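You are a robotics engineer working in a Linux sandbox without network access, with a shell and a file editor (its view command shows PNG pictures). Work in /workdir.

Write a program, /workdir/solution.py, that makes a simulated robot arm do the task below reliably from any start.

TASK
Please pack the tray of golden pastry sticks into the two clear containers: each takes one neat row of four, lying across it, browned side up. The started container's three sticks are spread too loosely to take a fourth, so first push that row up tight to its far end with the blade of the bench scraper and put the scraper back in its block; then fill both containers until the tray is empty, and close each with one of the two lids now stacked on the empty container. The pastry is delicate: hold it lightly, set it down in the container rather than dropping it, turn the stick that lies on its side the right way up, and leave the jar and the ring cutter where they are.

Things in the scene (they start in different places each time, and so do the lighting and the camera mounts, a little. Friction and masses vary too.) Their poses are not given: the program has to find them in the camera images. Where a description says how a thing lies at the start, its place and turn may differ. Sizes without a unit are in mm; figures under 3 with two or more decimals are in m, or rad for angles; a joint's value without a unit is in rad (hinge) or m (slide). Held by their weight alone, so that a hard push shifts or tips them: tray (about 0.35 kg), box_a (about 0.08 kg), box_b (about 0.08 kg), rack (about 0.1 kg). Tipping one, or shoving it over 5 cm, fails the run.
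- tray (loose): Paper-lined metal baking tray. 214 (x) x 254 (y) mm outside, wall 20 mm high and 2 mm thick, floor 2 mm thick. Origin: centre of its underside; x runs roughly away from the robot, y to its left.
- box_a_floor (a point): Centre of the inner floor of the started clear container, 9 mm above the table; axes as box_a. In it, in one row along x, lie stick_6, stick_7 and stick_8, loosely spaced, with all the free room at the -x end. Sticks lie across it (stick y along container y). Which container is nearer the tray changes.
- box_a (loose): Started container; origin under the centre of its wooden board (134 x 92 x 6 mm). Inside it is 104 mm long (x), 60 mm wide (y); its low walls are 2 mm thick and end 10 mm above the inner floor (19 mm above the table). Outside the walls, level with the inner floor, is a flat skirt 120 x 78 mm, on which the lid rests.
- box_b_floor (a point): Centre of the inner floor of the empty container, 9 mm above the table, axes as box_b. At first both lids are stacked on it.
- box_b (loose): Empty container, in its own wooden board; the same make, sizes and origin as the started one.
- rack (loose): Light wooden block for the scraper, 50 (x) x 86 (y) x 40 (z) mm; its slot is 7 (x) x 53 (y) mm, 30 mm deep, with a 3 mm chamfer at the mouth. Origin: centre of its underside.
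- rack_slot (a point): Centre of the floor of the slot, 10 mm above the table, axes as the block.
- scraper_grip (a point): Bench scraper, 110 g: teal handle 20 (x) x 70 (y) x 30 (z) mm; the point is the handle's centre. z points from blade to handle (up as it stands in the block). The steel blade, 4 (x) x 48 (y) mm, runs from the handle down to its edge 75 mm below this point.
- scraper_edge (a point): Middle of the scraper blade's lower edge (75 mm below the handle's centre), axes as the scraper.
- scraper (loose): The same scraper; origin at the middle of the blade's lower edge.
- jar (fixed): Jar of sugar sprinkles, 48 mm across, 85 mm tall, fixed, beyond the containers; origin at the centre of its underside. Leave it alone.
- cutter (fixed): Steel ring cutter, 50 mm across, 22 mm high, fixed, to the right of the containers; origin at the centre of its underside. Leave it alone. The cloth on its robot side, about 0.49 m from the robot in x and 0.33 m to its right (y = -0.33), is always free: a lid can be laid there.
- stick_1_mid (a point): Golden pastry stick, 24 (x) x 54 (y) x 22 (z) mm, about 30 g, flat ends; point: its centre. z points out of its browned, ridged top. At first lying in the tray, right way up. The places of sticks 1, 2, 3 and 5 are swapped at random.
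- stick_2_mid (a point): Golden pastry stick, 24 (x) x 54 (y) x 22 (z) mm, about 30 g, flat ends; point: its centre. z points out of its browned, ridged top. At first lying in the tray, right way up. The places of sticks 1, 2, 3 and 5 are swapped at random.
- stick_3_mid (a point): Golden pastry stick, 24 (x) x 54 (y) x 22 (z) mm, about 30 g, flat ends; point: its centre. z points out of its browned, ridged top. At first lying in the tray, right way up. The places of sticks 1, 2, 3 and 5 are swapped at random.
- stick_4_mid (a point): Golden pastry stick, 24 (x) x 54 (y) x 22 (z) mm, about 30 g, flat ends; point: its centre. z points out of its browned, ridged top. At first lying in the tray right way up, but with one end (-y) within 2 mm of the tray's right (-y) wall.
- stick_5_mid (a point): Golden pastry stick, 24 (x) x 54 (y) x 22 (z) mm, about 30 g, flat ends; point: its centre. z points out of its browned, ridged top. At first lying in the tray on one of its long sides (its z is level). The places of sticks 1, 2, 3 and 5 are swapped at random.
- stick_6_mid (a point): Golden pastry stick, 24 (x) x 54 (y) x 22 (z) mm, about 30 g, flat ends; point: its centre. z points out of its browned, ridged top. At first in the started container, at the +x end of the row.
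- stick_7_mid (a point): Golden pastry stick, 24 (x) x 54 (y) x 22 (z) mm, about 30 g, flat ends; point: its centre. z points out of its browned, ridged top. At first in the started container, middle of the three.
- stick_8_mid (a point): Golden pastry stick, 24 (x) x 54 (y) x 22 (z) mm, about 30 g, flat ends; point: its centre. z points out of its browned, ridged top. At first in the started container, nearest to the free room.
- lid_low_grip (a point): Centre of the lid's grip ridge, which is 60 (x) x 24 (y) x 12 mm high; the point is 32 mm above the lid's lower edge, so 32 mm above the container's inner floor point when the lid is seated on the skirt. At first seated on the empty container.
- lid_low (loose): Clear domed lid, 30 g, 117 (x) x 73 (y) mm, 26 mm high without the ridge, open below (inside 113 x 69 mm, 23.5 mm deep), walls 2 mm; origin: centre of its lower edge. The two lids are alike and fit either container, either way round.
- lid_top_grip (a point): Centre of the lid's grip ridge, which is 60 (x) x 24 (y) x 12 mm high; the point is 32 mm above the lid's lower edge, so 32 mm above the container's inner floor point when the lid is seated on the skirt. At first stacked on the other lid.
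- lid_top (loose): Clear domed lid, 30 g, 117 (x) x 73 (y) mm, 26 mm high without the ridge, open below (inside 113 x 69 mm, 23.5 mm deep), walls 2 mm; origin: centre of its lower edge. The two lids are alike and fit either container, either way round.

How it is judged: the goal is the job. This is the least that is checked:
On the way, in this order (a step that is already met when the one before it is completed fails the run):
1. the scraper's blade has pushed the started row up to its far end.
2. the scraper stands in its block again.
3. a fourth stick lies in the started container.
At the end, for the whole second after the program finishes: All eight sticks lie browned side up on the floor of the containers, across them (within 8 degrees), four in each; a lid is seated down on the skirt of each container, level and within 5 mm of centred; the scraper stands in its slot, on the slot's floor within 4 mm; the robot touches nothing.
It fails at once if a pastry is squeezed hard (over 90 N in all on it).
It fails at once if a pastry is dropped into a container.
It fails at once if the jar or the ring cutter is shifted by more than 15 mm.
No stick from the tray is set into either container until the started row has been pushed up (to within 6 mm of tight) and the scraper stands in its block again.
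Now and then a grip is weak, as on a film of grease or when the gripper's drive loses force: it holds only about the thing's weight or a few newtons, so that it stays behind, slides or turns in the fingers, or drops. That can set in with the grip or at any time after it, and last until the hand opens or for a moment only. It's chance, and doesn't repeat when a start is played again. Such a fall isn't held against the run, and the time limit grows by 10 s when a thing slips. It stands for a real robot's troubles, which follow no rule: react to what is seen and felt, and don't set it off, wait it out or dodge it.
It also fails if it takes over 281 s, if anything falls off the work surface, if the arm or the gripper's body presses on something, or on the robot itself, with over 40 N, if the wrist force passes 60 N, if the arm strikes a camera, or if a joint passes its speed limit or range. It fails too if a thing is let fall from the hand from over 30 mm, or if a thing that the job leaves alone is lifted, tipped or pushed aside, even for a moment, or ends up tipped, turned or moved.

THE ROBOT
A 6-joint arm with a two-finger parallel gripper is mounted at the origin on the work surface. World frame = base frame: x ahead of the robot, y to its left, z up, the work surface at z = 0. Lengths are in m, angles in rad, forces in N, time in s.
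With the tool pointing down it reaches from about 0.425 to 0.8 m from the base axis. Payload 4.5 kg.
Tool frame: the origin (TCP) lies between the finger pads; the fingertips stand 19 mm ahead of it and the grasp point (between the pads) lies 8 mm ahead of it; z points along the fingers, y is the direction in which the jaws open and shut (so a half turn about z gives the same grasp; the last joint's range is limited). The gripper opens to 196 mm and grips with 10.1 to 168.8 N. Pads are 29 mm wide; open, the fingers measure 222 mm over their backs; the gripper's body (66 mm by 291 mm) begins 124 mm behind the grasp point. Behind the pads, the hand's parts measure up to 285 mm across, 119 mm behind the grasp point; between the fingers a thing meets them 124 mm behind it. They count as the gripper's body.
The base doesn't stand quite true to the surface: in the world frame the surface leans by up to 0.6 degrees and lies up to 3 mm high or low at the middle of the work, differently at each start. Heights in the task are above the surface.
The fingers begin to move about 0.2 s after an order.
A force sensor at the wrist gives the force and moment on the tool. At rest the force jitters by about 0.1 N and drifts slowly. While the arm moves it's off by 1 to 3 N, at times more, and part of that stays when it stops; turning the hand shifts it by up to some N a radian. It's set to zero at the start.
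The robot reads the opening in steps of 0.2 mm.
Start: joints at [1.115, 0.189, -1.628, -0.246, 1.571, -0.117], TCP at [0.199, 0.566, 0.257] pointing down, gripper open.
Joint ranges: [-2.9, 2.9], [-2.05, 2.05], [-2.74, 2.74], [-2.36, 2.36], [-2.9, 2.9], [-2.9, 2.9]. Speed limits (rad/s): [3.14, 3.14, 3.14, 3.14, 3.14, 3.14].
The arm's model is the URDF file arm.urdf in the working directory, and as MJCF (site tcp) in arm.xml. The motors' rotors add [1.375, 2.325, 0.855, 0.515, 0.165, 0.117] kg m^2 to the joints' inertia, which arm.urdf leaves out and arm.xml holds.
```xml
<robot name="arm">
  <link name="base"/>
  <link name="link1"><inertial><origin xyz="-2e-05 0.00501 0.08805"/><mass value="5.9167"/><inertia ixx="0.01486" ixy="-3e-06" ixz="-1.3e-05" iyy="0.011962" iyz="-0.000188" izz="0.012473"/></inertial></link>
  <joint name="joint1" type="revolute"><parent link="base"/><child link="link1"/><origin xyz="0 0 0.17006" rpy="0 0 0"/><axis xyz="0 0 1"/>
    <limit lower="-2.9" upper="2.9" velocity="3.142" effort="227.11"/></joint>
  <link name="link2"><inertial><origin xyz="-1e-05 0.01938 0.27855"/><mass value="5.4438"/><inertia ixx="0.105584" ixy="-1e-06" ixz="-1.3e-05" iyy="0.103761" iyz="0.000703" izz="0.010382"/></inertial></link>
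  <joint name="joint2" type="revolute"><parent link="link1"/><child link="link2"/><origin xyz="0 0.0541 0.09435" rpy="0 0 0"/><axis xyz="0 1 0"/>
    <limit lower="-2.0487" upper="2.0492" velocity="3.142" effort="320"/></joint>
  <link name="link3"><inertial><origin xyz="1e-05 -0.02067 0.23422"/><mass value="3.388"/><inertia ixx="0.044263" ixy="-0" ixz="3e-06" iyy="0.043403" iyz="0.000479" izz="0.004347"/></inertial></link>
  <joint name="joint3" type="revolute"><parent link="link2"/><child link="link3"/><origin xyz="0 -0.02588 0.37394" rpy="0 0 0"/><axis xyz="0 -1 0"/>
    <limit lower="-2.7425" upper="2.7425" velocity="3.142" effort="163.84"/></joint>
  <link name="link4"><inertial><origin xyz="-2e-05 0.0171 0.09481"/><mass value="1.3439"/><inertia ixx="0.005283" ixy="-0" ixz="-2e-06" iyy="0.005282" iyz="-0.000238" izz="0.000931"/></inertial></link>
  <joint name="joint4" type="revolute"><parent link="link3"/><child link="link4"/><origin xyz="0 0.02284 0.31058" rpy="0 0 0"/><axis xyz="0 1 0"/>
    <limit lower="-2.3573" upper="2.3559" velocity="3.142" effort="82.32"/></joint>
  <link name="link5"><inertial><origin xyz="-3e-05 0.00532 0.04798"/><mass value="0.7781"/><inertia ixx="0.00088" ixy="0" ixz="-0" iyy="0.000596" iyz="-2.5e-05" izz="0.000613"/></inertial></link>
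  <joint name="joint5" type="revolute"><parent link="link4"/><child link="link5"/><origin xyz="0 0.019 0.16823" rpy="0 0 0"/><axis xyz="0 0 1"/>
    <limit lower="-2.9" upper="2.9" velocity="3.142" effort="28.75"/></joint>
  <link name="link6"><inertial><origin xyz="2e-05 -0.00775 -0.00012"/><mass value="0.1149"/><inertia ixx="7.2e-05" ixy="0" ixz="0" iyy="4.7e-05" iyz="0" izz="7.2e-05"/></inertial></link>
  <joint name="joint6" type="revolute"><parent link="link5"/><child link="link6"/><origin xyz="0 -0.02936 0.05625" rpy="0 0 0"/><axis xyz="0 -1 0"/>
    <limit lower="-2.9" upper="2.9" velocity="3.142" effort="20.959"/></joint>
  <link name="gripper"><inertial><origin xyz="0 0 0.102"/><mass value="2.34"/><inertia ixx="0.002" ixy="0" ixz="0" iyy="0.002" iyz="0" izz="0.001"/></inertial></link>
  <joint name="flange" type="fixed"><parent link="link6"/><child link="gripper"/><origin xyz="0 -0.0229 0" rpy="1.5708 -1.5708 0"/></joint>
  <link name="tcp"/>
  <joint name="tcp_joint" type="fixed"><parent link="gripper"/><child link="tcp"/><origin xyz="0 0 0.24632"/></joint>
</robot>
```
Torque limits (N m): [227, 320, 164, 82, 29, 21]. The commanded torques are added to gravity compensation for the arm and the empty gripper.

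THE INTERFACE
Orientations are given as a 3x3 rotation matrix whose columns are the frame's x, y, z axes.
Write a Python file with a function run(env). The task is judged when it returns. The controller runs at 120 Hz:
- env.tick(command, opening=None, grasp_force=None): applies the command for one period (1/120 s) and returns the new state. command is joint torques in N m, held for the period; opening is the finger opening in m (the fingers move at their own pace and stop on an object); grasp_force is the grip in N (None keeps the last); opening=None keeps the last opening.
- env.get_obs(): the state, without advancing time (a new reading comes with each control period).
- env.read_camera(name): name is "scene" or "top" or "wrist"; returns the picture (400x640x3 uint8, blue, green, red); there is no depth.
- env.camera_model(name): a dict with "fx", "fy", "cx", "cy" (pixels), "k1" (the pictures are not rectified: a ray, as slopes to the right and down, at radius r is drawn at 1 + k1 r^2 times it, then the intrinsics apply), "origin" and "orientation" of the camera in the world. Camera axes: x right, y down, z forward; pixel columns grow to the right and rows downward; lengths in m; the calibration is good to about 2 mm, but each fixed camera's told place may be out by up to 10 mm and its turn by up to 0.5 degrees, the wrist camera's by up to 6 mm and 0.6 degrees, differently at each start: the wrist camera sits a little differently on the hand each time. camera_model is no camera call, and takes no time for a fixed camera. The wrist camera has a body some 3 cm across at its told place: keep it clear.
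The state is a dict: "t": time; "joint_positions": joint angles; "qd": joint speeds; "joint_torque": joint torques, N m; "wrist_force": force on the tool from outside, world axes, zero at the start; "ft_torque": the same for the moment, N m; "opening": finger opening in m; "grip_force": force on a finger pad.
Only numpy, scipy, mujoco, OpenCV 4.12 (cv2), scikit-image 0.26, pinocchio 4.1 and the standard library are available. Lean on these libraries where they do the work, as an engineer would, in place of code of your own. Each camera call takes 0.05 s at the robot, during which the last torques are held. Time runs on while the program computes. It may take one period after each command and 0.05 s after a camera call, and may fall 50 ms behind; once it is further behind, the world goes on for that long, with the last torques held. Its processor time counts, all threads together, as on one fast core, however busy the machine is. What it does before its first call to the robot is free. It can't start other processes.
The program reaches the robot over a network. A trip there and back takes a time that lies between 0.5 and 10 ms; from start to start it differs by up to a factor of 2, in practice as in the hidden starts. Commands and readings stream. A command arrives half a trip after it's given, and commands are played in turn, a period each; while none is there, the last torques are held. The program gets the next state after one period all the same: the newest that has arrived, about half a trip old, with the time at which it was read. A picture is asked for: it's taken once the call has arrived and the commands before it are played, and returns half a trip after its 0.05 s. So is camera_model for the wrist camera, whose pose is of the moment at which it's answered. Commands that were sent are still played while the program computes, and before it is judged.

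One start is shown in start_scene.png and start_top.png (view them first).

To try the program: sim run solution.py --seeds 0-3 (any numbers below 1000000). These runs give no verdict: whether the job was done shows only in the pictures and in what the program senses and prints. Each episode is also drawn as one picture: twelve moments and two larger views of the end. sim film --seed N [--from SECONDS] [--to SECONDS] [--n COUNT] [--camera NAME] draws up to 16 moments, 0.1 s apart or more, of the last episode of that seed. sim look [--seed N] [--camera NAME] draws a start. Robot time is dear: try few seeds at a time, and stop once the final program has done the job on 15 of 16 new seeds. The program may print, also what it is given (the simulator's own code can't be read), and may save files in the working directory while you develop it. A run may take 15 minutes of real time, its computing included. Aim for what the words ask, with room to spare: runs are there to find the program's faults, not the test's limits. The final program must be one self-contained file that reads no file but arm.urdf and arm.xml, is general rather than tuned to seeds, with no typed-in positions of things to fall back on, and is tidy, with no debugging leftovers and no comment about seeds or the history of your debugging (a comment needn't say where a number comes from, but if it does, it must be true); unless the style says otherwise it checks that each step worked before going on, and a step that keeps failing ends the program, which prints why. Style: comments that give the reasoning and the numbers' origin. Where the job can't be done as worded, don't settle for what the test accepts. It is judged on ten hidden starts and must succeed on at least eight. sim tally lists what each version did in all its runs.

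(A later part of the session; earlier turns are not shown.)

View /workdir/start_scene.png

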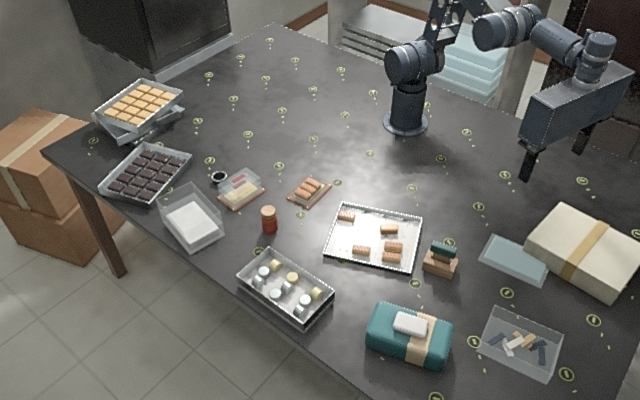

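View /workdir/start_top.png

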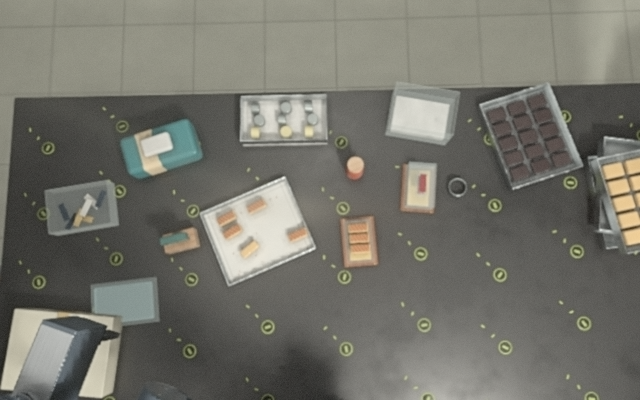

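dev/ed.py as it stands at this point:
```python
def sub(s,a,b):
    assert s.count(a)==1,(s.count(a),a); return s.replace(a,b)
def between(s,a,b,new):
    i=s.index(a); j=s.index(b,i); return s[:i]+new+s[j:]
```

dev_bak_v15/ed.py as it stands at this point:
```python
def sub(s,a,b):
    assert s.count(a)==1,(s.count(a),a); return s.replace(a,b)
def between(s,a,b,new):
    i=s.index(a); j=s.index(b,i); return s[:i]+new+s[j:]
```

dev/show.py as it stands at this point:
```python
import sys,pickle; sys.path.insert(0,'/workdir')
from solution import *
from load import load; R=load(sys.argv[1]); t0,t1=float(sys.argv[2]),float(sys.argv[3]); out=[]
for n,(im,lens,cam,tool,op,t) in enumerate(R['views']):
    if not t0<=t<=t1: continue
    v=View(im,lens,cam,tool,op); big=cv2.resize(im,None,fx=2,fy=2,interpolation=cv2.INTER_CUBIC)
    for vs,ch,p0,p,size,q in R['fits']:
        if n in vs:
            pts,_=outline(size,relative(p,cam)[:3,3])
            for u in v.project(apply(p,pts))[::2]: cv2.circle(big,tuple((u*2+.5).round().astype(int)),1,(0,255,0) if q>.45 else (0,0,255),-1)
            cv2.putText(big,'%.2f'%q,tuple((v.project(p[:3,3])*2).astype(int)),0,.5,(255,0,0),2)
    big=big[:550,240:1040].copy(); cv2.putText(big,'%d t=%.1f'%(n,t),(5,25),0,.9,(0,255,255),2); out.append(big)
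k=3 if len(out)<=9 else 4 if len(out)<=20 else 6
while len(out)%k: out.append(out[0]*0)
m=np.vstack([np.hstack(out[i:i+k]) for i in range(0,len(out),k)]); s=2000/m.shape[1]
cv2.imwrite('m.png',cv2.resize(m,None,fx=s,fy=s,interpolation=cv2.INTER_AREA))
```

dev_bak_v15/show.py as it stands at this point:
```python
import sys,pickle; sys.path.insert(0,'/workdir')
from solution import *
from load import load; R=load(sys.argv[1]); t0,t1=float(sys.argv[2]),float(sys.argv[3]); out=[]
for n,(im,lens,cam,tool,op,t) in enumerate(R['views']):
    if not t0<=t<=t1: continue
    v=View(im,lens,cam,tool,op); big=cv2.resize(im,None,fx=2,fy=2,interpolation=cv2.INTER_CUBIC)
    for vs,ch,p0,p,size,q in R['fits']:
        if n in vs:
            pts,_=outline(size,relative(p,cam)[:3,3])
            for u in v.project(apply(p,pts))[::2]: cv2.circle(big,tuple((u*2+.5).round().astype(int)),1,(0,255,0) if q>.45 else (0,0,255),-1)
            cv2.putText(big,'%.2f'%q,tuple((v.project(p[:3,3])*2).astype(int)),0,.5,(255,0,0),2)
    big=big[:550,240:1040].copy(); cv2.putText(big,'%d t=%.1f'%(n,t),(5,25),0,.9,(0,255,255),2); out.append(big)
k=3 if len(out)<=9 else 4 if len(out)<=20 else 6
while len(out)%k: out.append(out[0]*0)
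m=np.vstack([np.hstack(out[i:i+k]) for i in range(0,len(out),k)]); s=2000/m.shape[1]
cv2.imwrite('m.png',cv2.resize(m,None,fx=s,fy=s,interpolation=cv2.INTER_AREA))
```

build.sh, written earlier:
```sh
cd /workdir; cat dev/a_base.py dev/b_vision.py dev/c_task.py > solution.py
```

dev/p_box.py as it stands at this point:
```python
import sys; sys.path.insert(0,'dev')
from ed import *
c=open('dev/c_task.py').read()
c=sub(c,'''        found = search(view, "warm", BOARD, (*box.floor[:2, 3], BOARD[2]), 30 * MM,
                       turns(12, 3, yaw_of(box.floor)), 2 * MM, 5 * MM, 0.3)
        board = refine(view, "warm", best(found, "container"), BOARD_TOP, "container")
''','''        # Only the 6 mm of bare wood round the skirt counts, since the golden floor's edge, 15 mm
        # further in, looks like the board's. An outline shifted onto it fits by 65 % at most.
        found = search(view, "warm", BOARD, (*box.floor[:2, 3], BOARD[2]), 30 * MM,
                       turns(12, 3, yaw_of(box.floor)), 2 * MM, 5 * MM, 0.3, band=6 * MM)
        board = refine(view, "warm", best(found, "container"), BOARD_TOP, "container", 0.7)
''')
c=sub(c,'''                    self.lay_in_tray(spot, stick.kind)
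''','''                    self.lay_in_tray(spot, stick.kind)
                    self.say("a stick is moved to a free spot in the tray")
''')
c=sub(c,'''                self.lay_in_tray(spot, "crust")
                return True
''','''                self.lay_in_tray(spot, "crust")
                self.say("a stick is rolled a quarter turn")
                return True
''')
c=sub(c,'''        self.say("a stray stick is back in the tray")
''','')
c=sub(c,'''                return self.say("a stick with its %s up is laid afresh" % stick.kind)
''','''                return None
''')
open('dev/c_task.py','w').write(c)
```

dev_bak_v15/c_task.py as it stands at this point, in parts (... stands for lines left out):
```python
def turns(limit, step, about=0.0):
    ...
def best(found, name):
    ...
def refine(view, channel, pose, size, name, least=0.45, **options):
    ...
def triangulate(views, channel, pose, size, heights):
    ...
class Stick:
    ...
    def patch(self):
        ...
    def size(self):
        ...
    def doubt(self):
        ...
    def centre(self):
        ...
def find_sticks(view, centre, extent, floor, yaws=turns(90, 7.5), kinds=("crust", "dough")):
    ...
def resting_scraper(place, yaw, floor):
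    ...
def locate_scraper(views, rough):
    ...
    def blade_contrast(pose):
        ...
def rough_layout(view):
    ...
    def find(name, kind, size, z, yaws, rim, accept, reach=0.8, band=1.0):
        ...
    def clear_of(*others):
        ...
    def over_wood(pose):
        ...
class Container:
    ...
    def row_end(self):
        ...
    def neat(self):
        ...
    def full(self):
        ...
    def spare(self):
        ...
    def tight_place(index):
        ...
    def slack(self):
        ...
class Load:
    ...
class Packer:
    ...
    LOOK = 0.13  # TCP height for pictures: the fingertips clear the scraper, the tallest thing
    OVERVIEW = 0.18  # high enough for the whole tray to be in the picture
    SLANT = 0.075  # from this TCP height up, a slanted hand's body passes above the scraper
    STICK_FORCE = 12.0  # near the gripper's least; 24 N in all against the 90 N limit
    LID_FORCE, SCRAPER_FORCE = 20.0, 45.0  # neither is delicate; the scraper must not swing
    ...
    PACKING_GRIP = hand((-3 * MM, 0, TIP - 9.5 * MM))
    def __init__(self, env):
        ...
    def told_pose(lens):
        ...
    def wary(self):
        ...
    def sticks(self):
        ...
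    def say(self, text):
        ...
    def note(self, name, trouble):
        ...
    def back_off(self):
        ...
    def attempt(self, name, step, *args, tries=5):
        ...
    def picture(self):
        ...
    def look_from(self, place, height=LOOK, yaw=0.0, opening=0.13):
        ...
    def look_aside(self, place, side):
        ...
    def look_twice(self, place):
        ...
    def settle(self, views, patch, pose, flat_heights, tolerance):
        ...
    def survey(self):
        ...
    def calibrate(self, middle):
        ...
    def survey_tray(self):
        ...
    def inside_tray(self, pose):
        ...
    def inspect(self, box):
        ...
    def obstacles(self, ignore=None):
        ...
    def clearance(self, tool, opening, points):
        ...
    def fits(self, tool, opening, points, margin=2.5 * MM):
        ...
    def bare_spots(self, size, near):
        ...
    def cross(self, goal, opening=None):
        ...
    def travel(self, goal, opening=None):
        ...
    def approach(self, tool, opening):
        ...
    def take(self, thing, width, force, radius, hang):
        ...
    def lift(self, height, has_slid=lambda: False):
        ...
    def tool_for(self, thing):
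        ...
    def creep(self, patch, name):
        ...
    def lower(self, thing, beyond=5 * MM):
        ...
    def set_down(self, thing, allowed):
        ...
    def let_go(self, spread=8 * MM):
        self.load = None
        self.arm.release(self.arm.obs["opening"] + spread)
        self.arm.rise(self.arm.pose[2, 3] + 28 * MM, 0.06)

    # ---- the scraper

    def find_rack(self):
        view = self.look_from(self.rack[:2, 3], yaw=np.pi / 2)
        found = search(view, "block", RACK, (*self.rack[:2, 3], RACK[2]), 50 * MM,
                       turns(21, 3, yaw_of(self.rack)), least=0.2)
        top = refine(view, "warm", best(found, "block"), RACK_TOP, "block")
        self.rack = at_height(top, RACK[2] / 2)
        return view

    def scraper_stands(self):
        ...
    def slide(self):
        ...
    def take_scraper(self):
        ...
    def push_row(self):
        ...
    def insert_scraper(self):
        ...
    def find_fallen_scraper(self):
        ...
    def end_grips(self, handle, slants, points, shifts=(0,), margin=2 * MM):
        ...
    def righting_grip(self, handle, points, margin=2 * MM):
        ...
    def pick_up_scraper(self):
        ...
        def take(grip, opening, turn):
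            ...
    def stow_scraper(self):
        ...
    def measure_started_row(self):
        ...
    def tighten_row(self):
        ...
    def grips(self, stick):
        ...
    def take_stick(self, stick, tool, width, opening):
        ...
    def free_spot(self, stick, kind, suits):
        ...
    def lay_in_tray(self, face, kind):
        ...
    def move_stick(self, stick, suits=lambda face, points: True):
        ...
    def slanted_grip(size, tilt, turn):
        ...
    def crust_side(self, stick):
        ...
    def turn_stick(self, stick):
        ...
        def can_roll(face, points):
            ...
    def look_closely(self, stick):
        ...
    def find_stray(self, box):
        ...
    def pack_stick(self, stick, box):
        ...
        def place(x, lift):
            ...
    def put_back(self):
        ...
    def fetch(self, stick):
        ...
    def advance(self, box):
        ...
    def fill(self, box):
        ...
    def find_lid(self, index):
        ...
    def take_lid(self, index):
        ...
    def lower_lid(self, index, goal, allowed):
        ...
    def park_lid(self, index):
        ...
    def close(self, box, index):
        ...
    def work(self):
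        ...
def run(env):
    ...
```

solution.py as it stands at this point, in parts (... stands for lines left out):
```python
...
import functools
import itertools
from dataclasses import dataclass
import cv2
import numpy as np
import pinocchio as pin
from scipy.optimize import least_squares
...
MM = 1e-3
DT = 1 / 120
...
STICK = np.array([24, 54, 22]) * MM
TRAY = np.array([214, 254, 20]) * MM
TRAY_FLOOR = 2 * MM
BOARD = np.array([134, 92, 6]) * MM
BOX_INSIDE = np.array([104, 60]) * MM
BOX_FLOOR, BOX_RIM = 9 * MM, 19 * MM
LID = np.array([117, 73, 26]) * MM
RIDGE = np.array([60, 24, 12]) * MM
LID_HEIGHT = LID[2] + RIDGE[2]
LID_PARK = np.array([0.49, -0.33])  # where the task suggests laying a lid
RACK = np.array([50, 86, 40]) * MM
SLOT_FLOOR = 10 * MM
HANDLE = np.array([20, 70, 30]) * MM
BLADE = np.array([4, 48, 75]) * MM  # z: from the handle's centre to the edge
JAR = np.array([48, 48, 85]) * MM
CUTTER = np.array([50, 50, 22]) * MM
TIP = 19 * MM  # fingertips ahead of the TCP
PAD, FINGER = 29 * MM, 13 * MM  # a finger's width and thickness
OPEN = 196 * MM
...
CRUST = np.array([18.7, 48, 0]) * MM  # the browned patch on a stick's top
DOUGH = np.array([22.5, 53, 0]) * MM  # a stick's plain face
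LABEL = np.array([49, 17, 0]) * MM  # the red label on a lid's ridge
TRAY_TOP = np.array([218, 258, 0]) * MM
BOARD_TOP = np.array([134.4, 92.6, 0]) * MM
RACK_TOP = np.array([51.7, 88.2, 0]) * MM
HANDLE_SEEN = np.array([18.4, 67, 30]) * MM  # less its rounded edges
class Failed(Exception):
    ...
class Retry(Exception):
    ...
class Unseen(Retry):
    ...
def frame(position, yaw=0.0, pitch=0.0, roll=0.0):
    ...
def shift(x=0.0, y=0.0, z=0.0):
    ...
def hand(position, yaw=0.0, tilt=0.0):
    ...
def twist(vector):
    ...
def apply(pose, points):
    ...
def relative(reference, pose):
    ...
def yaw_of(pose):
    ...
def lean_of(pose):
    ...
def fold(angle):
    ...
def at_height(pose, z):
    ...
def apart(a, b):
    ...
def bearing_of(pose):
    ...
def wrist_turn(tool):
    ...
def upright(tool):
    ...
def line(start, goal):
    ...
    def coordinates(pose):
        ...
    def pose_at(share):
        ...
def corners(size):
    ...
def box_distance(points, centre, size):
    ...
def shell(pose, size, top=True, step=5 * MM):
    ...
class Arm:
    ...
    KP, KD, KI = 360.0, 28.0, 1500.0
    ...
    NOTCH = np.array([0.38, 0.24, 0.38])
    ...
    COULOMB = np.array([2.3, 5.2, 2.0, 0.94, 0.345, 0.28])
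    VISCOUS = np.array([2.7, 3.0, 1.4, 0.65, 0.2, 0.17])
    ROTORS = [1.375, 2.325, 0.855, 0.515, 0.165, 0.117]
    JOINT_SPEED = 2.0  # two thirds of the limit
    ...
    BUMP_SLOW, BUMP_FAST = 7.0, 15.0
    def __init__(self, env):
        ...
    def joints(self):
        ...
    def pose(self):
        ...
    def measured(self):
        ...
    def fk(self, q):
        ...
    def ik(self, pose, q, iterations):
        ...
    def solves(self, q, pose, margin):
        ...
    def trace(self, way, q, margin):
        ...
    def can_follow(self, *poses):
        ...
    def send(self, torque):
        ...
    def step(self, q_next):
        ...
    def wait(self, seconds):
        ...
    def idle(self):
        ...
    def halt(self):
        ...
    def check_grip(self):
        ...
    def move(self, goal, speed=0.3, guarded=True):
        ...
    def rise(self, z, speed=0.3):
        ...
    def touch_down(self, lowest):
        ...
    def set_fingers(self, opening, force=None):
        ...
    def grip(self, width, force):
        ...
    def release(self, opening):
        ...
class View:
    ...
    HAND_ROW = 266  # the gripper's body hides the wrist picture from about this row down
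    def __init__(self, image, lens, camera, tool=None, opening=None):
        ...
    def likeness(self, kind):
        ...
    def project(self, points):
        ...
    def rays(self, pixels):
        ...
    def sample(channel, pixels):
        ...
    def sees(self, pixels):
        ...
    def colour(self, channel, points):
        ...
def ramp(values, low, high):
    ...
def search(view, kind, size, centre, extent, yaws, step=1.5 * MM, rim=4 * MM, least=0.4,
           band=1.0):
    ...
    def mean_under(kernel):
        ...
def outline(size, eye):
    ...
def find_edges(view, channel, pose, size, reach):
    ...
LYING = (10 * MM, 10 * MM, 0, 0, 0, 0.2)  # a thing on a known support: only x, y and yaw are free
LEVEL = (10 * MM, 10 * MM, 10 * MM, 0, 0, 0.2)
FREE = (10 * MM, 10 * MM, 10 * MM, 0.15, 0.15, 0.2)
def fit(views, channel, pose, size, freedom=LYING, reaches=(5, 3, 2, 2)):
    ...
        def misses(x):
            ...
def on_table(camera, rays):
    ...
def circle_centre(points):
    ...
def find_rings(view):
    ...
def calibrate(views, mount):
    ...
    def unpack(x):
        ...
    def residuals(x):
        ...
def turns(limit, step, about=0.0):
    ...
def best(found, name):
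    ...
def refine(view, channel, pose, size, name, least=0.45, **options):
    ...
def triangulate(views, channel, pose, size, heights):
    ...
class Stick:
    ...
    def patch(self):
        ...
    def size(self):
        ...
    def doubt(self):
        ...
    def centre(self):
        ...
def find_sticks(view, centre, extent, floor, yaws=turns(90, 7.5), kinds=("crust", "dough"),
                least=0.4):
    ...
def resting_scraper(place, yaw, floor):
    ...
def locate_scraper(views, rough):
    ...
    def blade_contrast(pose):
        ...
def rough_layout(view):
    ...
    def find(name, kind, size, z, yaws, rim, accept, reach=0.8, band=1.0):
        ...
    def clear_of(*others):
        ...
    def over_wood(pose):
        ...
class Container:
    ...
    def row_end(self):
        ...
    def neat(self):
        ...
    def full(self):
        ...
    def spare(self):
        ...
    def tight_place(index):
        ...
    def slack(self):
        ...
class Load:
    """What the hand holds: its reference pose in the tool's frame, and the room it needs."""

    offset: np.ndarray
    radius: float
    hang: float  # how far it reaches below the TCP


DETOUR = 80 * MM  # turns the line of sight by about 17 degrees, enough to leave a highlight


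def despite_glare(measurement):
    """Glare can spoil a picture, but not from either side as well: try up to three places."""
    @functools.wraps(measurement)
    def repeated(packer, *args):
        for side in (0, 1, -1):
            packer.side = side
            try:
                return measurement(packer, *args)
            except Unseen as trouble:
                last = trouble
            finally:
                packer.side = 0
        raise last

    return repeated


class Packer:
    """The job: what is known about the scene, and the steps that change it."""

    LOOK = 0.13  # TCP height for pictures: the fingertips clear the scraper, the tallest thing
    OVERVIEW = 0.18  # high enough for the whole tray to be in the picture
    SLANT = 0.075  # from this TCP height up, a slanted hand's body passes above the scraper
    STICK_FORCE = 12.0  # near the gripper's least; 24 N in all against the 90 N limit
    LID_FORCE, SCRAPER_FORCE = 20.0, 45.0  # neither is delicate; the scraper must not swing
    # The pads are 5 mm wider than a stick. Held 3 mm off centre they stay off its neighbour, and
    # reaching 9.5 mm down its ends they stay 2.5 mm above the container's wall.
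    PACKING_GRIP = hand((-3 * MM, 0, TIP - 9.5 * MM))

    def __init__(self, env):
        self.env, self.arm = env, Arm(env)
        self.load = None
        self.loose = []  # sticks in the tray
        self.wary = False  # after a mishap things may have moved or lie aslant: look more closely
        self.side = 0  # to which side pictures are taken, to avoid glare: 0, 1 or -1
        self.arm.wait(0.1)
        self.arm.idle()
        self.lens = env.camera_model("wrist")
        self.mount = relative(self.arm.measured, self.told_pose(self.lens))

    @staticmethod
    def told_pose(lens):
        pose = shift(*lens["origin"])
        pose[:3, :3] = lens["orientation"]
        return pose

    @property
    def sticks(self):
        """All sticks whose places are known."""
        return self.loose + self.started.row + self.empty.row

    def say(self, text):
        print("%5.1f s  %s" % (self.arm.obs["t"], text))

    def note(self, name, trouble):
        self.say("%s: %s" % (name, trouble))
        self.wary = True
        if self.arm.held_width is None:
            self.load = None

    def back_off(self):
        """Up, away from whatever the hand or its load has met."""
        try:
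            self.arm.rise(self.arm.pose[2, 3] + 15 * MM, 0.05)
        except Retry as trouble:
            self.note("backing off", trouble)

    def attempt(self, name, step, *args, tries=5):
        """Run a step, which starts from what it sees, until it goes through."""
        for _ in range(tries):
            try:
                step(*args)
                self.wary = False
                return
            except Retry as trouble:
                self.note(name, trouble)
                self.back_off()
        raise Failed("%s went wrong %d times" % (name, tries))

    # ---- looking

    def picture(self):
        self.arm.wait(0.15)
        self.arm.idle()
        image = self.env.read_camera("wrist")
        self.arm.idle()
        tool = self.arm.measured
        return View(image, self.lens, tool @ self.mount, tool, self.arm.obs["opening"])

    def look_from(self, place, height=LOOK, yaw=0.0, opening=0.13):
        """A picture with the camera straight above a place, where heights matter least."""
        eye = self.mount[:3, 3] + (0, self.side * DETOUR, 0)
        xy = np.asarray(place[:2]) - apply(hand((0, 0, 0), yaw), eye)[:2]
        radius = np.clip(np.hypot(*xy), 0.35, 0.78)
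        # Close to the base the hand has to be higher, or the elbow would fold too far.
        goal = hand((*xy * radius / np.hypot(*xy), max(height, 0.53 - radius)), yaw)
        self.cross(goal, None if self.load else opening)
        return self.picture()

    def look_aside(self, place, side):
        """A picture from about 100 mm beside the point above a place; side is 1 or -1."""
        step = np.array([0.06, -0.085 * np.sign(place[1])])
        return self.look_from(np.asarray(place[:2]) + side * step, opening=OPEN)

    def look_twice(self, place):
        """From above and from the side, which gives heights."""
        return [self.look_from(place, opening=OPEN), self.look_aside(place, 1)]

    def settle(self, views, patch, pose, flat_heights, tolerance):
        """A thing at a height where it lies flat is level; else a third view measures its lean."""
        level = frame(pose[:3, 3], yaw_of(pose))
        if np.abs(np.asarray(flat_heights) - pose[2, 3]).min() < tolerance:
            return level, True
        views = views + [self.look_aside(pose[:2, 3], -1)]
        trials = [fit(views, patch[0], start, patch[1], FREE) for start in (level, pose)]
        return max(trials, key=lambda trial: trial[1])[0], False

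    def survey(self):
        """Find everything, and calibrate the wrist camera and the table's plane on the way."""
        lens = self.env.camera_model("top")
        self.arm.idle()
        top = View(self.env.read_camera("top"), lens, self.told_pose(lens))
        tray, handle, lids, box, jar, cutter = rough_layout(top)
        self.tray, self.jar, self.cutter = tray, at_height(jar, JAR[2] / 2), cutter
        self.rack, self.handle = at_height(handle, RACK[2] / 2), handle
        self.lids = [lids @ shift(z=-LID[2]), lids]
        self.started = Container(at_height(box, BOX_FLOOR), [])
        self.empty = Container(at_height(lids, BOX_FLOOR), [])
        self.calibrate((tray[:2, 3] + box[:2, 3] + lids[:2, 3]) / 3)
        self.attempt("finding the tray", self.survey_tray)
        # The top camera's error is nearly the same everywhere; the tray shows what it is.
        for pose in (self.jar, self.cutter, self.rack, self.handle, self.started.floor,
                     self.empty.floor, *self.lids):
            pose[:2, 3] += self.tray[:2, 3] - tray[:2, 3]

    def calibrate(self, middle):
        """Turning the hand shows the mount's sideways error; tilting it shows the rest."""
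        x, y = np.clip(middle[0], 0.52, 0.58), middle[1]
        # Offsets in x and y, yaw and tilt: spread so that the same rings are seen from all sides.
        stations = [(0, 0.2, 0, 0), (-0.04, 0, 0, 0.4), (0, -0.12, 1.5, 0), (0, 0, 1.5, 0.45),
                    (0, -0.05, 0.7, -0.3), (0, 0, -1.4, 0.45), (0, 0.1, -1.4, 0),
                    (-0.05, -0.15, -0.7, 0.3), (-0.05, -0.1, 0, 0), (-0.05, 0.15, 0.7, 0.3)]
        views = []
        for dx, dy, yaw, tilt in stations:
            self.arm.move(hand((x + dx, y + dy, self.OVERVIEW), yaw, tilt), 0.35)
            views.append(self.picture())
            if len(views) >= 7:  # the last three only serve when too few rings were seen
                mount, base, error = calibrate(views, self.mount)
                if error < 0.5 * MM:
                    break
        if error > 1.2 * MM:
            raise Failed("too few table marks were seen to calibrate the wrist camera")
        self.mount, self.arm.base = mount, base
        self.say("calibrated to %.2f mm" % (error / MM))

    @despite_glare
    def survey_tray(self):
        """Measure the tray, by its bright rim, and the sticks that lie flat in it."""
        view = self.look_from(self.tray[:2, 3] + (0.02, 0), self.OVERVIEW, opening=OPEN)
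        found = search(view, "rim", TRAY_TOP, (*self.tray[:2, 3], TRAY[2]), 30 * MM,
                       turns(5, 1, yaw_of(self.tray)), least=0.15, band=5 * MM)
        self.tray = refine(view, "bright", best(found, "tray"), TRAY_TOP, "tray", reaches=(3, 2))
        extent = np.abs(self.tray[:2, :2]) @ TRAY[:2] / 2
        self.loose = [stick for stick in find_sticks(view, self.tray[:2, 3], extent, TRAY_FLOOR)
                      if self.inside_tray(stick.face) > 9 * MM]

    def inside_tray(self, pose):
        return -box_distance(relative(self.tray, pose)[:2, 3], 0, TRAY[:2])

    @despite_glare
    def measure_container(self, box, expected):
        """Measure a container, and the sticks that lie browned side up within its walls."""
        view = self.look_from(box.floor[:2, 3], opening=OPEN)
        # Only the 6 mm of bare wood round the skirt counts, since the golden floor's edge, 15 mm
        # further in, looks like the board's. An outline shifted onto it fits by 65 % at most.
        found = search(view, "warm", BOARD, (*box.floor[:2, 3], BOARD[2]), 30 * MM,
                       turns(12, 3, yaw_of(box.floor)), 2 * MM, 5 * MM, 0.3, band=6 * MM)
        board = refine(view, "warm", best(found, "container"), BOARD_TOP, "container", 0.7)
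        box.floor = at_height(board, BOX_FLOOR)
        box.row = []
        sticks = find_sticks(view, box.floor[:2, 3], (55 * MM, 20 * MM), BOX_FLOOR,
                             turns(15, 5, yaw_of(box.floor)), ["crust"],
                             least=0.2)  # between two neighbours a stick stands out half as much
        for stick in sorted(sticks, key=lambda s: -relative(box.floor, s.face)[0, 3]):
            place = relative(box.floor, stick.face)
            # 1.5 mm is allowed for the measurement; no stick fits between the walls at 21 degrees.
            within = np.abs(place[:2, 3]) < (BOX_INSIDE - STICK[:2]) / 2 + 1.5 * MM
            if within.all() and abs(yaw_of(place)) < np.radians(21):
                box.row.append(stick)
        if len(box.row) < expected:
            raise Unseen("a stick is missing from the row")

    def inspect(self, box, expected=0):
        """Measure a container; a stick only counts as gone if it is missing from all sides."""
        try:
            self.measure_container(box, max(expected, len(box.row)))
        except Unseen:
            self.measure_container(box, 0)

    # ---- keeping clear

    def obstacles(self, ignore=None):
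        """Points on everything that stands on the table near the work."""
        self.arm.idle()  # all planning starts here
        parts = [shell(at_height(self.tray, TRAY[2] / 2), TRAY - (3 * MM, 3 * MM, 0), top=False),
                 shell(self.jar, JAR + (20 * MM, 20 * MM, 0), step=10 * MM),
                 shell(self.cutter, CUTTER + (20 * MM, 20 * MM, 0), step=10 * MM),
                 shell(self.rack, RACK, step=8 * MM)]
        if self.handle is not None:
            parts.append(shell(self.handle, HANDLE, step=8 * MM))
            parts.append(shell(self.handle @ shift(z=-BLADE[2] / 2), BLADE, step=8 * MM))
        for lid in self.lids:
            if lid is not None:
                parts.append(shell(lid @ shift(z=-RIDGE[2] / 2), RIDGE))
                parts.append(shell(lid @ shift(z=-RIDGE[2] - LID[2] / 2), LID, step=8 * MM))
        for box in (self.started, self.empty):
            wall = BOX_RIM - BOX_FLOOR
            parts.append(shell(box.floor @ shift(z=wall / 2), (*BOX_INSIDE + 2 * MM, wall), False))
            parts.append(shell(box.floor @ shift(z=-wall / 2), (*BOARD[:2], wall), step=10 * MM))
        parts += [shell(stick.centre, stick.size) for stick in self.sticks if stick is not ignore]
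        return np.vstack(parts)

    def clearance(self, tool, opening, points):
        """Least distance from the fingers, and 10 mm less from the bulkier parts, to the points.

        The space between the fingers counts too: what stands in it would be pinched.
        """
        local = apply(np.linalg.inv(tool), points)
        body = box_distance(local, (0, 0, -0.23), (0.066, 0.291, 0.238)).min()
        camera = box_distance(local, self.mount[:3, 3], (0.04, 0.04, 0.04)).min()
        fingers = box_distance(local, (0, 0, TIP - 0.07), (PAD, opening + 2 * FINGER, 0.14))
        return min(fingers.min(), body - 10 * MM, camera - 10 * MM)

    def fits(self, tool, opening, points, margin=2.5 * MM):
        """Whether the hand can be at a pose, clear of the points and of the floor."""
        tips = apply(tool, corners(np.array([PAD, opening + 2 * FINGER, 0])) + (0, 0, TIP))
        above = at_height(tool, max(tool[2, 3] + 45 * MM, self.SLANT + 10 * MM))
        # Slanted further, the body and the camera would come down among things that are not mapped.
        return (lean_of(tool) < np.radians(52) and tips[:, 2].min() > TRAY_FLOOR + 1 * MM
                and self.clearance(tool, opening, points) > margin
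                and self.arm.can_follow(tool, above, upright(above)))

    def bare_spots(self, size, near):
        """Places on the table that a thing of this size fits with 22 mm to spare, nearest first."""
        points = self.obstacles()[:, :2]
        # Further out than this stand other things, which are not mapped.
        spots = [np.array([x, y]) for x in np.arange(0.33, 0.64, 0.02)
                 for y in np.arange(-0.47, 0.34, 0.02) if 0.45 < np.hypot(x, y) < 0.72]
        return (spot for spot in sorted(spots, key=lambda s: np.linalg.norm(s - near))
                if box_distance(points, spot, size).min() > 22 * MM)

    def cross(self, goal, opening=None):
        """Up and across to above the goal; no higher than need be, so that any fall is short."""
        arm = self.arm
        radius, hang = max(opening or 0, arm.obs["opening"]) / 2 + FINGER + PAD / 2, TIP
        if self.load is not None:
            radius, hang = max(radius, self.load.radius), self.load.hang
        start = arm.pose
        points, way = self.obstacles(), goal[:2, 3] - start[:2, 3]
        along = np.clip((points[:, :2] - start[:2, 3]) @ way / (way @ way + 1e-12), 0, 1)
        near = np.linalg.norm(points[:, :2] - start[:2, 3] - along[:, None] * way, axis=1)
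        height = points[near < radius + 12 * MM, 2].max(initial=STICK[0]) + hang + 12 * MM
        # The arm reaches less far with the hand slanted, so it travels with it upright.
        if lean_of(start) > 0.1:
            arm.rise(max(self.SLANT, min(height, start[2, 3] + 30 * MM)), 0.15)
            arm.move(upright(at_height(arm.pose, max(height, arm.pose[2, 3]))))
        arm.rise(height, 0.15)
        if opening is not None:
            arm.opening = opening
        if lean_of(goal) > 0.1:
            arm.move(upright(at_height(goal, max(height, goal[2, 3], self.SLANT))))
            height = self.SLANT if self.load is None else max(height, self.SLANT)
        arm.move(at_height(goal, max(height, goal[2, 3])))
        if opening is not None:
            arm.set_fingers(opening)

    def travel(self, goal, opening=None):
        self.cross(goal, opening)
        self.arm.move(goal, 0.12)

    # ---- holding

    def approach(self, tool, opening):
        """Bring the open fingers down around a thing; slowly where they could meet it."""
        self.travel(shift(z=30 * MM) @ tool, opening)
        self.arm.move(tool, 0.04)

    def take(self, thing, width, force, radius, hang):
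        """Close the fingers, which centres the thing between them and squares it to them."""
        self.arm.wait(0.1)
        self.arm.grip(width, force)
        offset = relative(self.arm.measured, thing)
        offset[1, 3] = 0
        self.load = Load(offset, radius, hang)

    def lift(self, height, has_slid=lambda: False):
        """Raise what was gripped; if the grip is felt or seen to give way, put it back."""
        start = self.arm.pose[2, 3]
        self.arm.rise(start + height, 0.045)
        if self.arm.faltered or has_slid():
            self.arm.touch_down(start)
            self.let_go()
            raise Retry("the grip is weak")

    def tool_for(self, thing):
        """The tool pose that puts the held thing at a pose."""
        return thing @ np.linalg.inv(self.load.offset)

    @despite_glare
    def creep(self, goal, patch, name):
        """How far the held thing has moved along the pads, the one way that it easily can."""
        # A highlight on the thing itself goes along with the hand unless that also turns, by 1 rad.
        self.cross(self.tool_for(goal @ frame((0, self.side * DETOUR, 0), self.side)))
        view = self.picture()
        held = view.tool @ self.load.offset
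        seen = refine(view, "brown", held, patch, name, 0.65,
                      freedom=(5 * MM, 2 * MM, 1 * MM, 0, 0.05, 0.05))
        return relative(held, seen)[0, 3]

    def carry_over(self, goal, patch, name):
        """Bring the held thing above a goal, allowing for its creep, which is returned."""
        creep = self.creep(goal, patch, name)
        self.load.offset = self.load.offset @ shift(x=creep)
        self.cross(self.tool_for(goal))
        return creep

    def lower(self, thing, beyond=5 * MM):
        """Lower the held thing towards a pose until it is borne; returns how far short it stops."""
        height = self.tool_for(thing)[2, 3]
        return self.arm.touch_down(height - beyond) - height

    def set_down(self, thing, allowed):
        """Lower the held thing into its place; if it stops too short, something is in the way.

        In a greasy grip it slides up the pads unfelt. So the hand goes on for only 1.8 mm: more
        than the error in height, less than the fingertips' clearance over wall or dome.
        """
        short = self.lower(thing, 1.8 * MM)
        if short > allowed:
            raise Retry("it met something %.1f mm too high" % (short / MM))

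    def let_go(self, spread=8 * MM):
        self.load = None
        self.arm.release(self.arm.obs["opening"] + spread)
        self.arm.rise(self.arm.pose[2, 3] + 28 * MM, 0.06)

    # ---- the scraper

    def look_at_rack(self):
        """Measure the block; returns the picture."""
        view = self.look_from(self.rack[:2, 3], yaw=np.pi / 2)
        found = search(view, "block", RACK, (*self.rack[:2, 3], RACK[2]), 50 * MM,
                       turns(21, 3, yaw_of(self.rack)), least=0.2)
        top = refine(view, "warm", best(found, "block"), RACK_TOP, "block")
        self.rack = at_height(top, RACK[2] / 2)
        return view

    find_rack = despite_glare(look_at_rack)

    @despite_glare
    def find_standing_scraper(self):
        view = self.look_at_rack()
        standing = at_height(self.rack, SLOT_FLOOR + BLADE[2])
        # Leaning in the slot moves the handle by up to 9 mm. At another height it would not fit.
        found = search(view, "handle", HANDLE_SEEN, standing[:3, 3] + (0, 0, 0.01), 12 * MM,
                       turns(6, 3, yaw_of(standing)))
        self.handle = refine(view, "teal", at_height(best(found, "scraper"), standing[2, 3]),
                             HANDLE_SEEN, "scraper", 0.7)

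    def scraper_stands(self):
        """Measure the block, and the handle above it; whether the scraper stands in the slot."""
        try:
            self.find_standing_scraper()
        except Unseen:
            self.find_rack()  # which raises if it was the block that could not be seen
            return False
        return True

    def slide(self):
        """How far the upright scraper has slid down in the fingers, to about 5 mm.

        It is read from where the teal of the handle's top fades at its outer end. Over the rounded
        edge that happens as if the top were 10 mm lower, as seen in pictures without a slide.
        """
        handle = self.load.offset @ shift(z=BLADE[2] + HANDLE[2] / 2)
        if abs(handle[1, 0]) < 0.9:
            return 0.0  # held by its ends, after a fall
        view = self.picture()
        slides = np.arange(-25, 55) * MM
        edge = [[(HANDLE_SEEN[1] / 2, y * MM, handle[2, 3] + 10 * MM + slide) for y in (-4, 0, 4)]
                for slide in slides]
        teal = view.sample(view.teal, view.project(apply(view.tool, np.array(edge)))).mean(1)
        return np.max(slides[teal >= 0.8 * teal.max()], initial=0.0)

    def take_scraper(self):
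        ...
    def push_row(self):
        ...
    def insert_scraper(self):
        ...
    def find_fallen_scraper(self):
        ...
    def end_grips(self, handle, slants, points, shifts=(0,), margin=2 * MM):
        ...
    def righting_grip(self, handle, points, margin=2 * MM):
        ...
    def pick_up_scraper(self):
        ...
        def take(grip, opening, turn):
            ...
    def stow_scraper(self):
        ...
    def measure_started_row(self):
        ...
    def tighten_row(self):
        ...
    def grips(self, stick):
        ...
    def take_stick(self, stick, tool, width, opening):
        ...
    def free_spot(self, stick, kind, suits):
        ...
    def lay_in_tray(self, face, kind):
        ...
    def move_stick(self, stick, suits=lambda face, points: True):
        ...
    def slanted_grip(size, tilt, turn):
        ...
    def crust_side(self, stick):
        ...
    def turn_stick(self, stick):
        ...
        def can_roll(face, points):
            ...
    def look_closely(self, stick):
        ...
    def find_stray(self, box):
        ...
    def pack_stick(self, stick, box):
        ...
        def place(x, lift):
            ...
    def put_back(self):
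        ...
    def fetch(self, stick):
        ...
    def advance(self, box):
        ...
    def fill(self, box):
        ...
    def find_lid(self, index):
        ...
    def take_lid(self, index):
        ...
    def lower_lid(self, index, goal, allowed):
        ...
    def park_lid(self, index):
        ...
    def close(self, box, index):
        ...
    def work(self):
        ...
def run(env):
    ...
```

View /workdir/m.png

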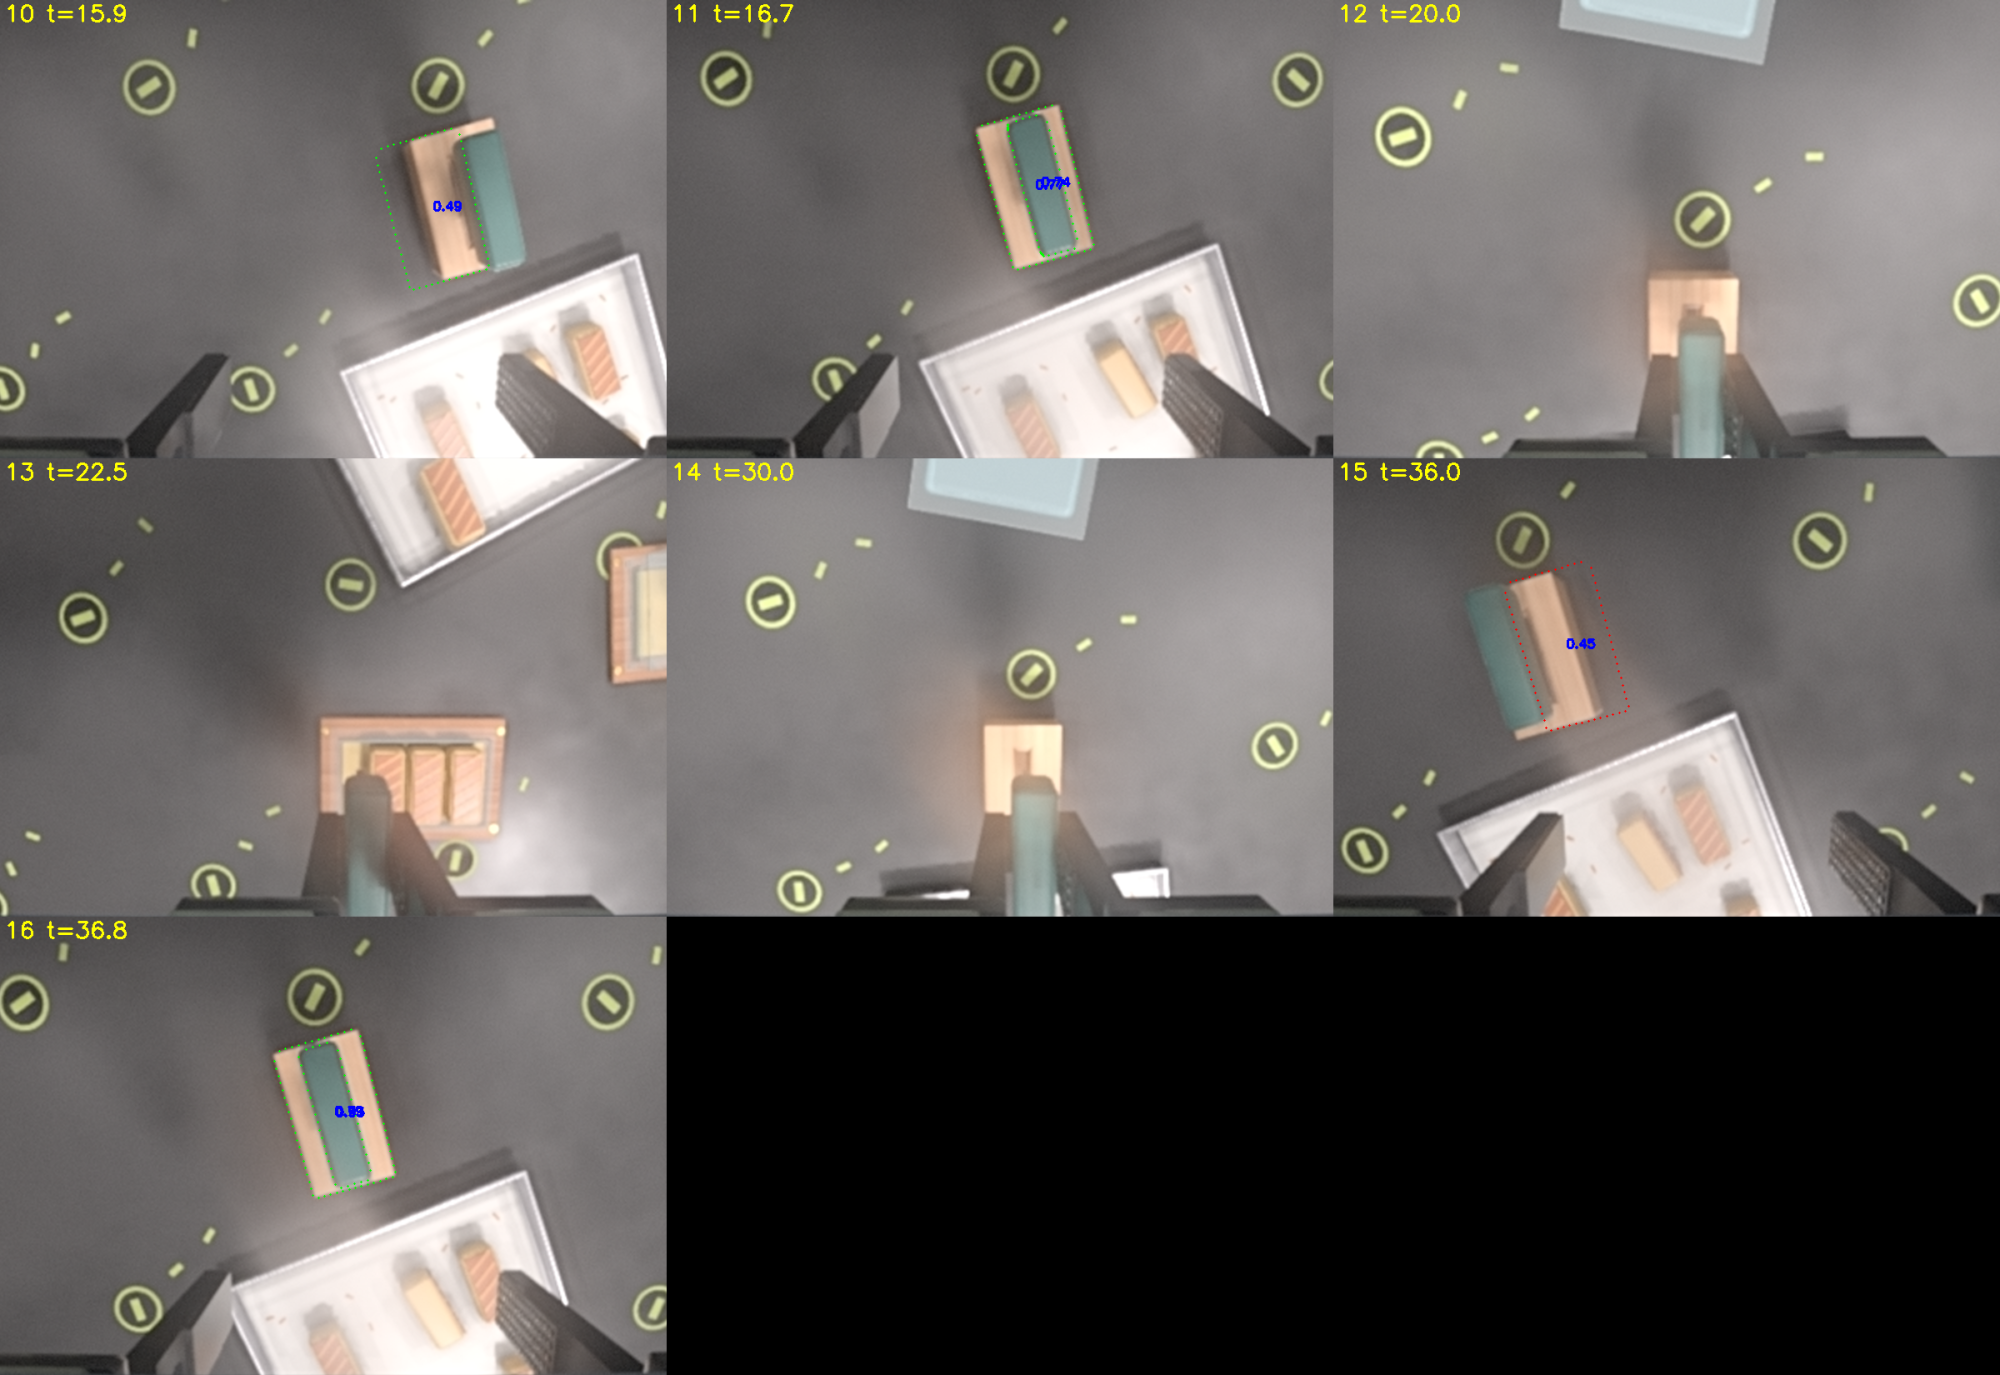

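```bash
cd /workdir && cat > dev/p_rack.py <<'E'
import sys; sys.path.insert(0,'dev')
from ed import *
c=open('dev/c_task.py').read()
c=sub(c,'''    def look_at_rack(self):
        """Measure the block; returns the picture."""
''','''    def find_rack(self):
        """Measure the block, only ever from above: from aside the handle hides one of its edges."""
''')
c=sub(c,'RACK_TOP, "block")','RACK_TOP, "block", 0.55)')
c=between(c,'''    find_rack = despite_glare''','''    def slide(self):''','''    def scraper_stands(self):
        """Measure the block, and the handle above it; whether the scraper stands in the slot."""
        view = self.find_rack()
        standing = at_height(self.rack, SLOT_FLOOR + BLADE[2])
        # Leaning in the slot moves the handle by up to 9 mm. At another height it would not fit.
        for pose, _ in search(view, "handle", HANDLE_SEEN, standing[:3, 3] + (0, 0, 0.01), 12 * MM,
                              turns(6, 3, yaw_of(standing)))[:1]:
            handle, quality = fit([view], "teal", at_height(pose, standing[2, 3]), HANDLE_SEEN)
            if quality > 0.6:
                self.handle = handle
                return True
        return False

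''')
c=sub(c,'about 17 degrees, enough to leave a highlight','about 14 degrees, out of a highlight')
open('dev/c_task.py','w').write(c)
E
python3 dev/p_rack.py && sh dev/build.sh && awk 'length>100{print FILENAME":"FNR": "$0}' solution.py; grep -n "def find_rack" -A24 solution.py; python3 dev/show.py data/r_30013_606.pkl 174 187
```

View /workdir/m.png

```text
1211:    def find_rack(self):
1212-        """Measure the block, only ever from above: from aside the handle hides one of its edges."""
1213-        view = self.look_from(self.rack[:2, 3], yaw=np.pi / 2)
1214-        found = search(view, "block", RACK, (*self.rack[:2, 3], RACK[2]), 50 * MM,
1215-                       turns(21, 3, yaw_of(self.rack)), least=0.2)
1216-        top = refine(view, "warm", best(found, "block"), RACK_TOP, "block", 0.55)
1217-        self.rack = at_height(top, RACK[2] / 2)
1218-        return view
1219-
1220-    def scraper_stands(self):
1221-        """Measure the block, and the handle above it; whether the scraper stands in the slot."""
1222-        view = self.find_rack()
1223-        standing = at_height(self.rack, SLOT_FLOOR + BLADE[2])
1224-        # Leaning in the slot moves the handle by up to 9 mm. At another height it would not fit.
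1225-        for pose, _ in search(view, "handle", HANDLE_SEEN, standing[:3, 3] + (0, 0, 0.01), 12 * MM,
1226-                              turns(6, 3, yaw_of(standing)))[:1]:
1227-            handle, quality = fit([view], "teal", at_height(pose, standing[2, 3]), HANDLE_SEEN)
1228-            if quality > 0.6:
1229-                self.handle = handle
1230-                return True
1231-        return False
1232-
1233-    def slide(self):
1234-        """How far the upright scraper has slid down in the fingers, to about 5 mm.
1235-
```

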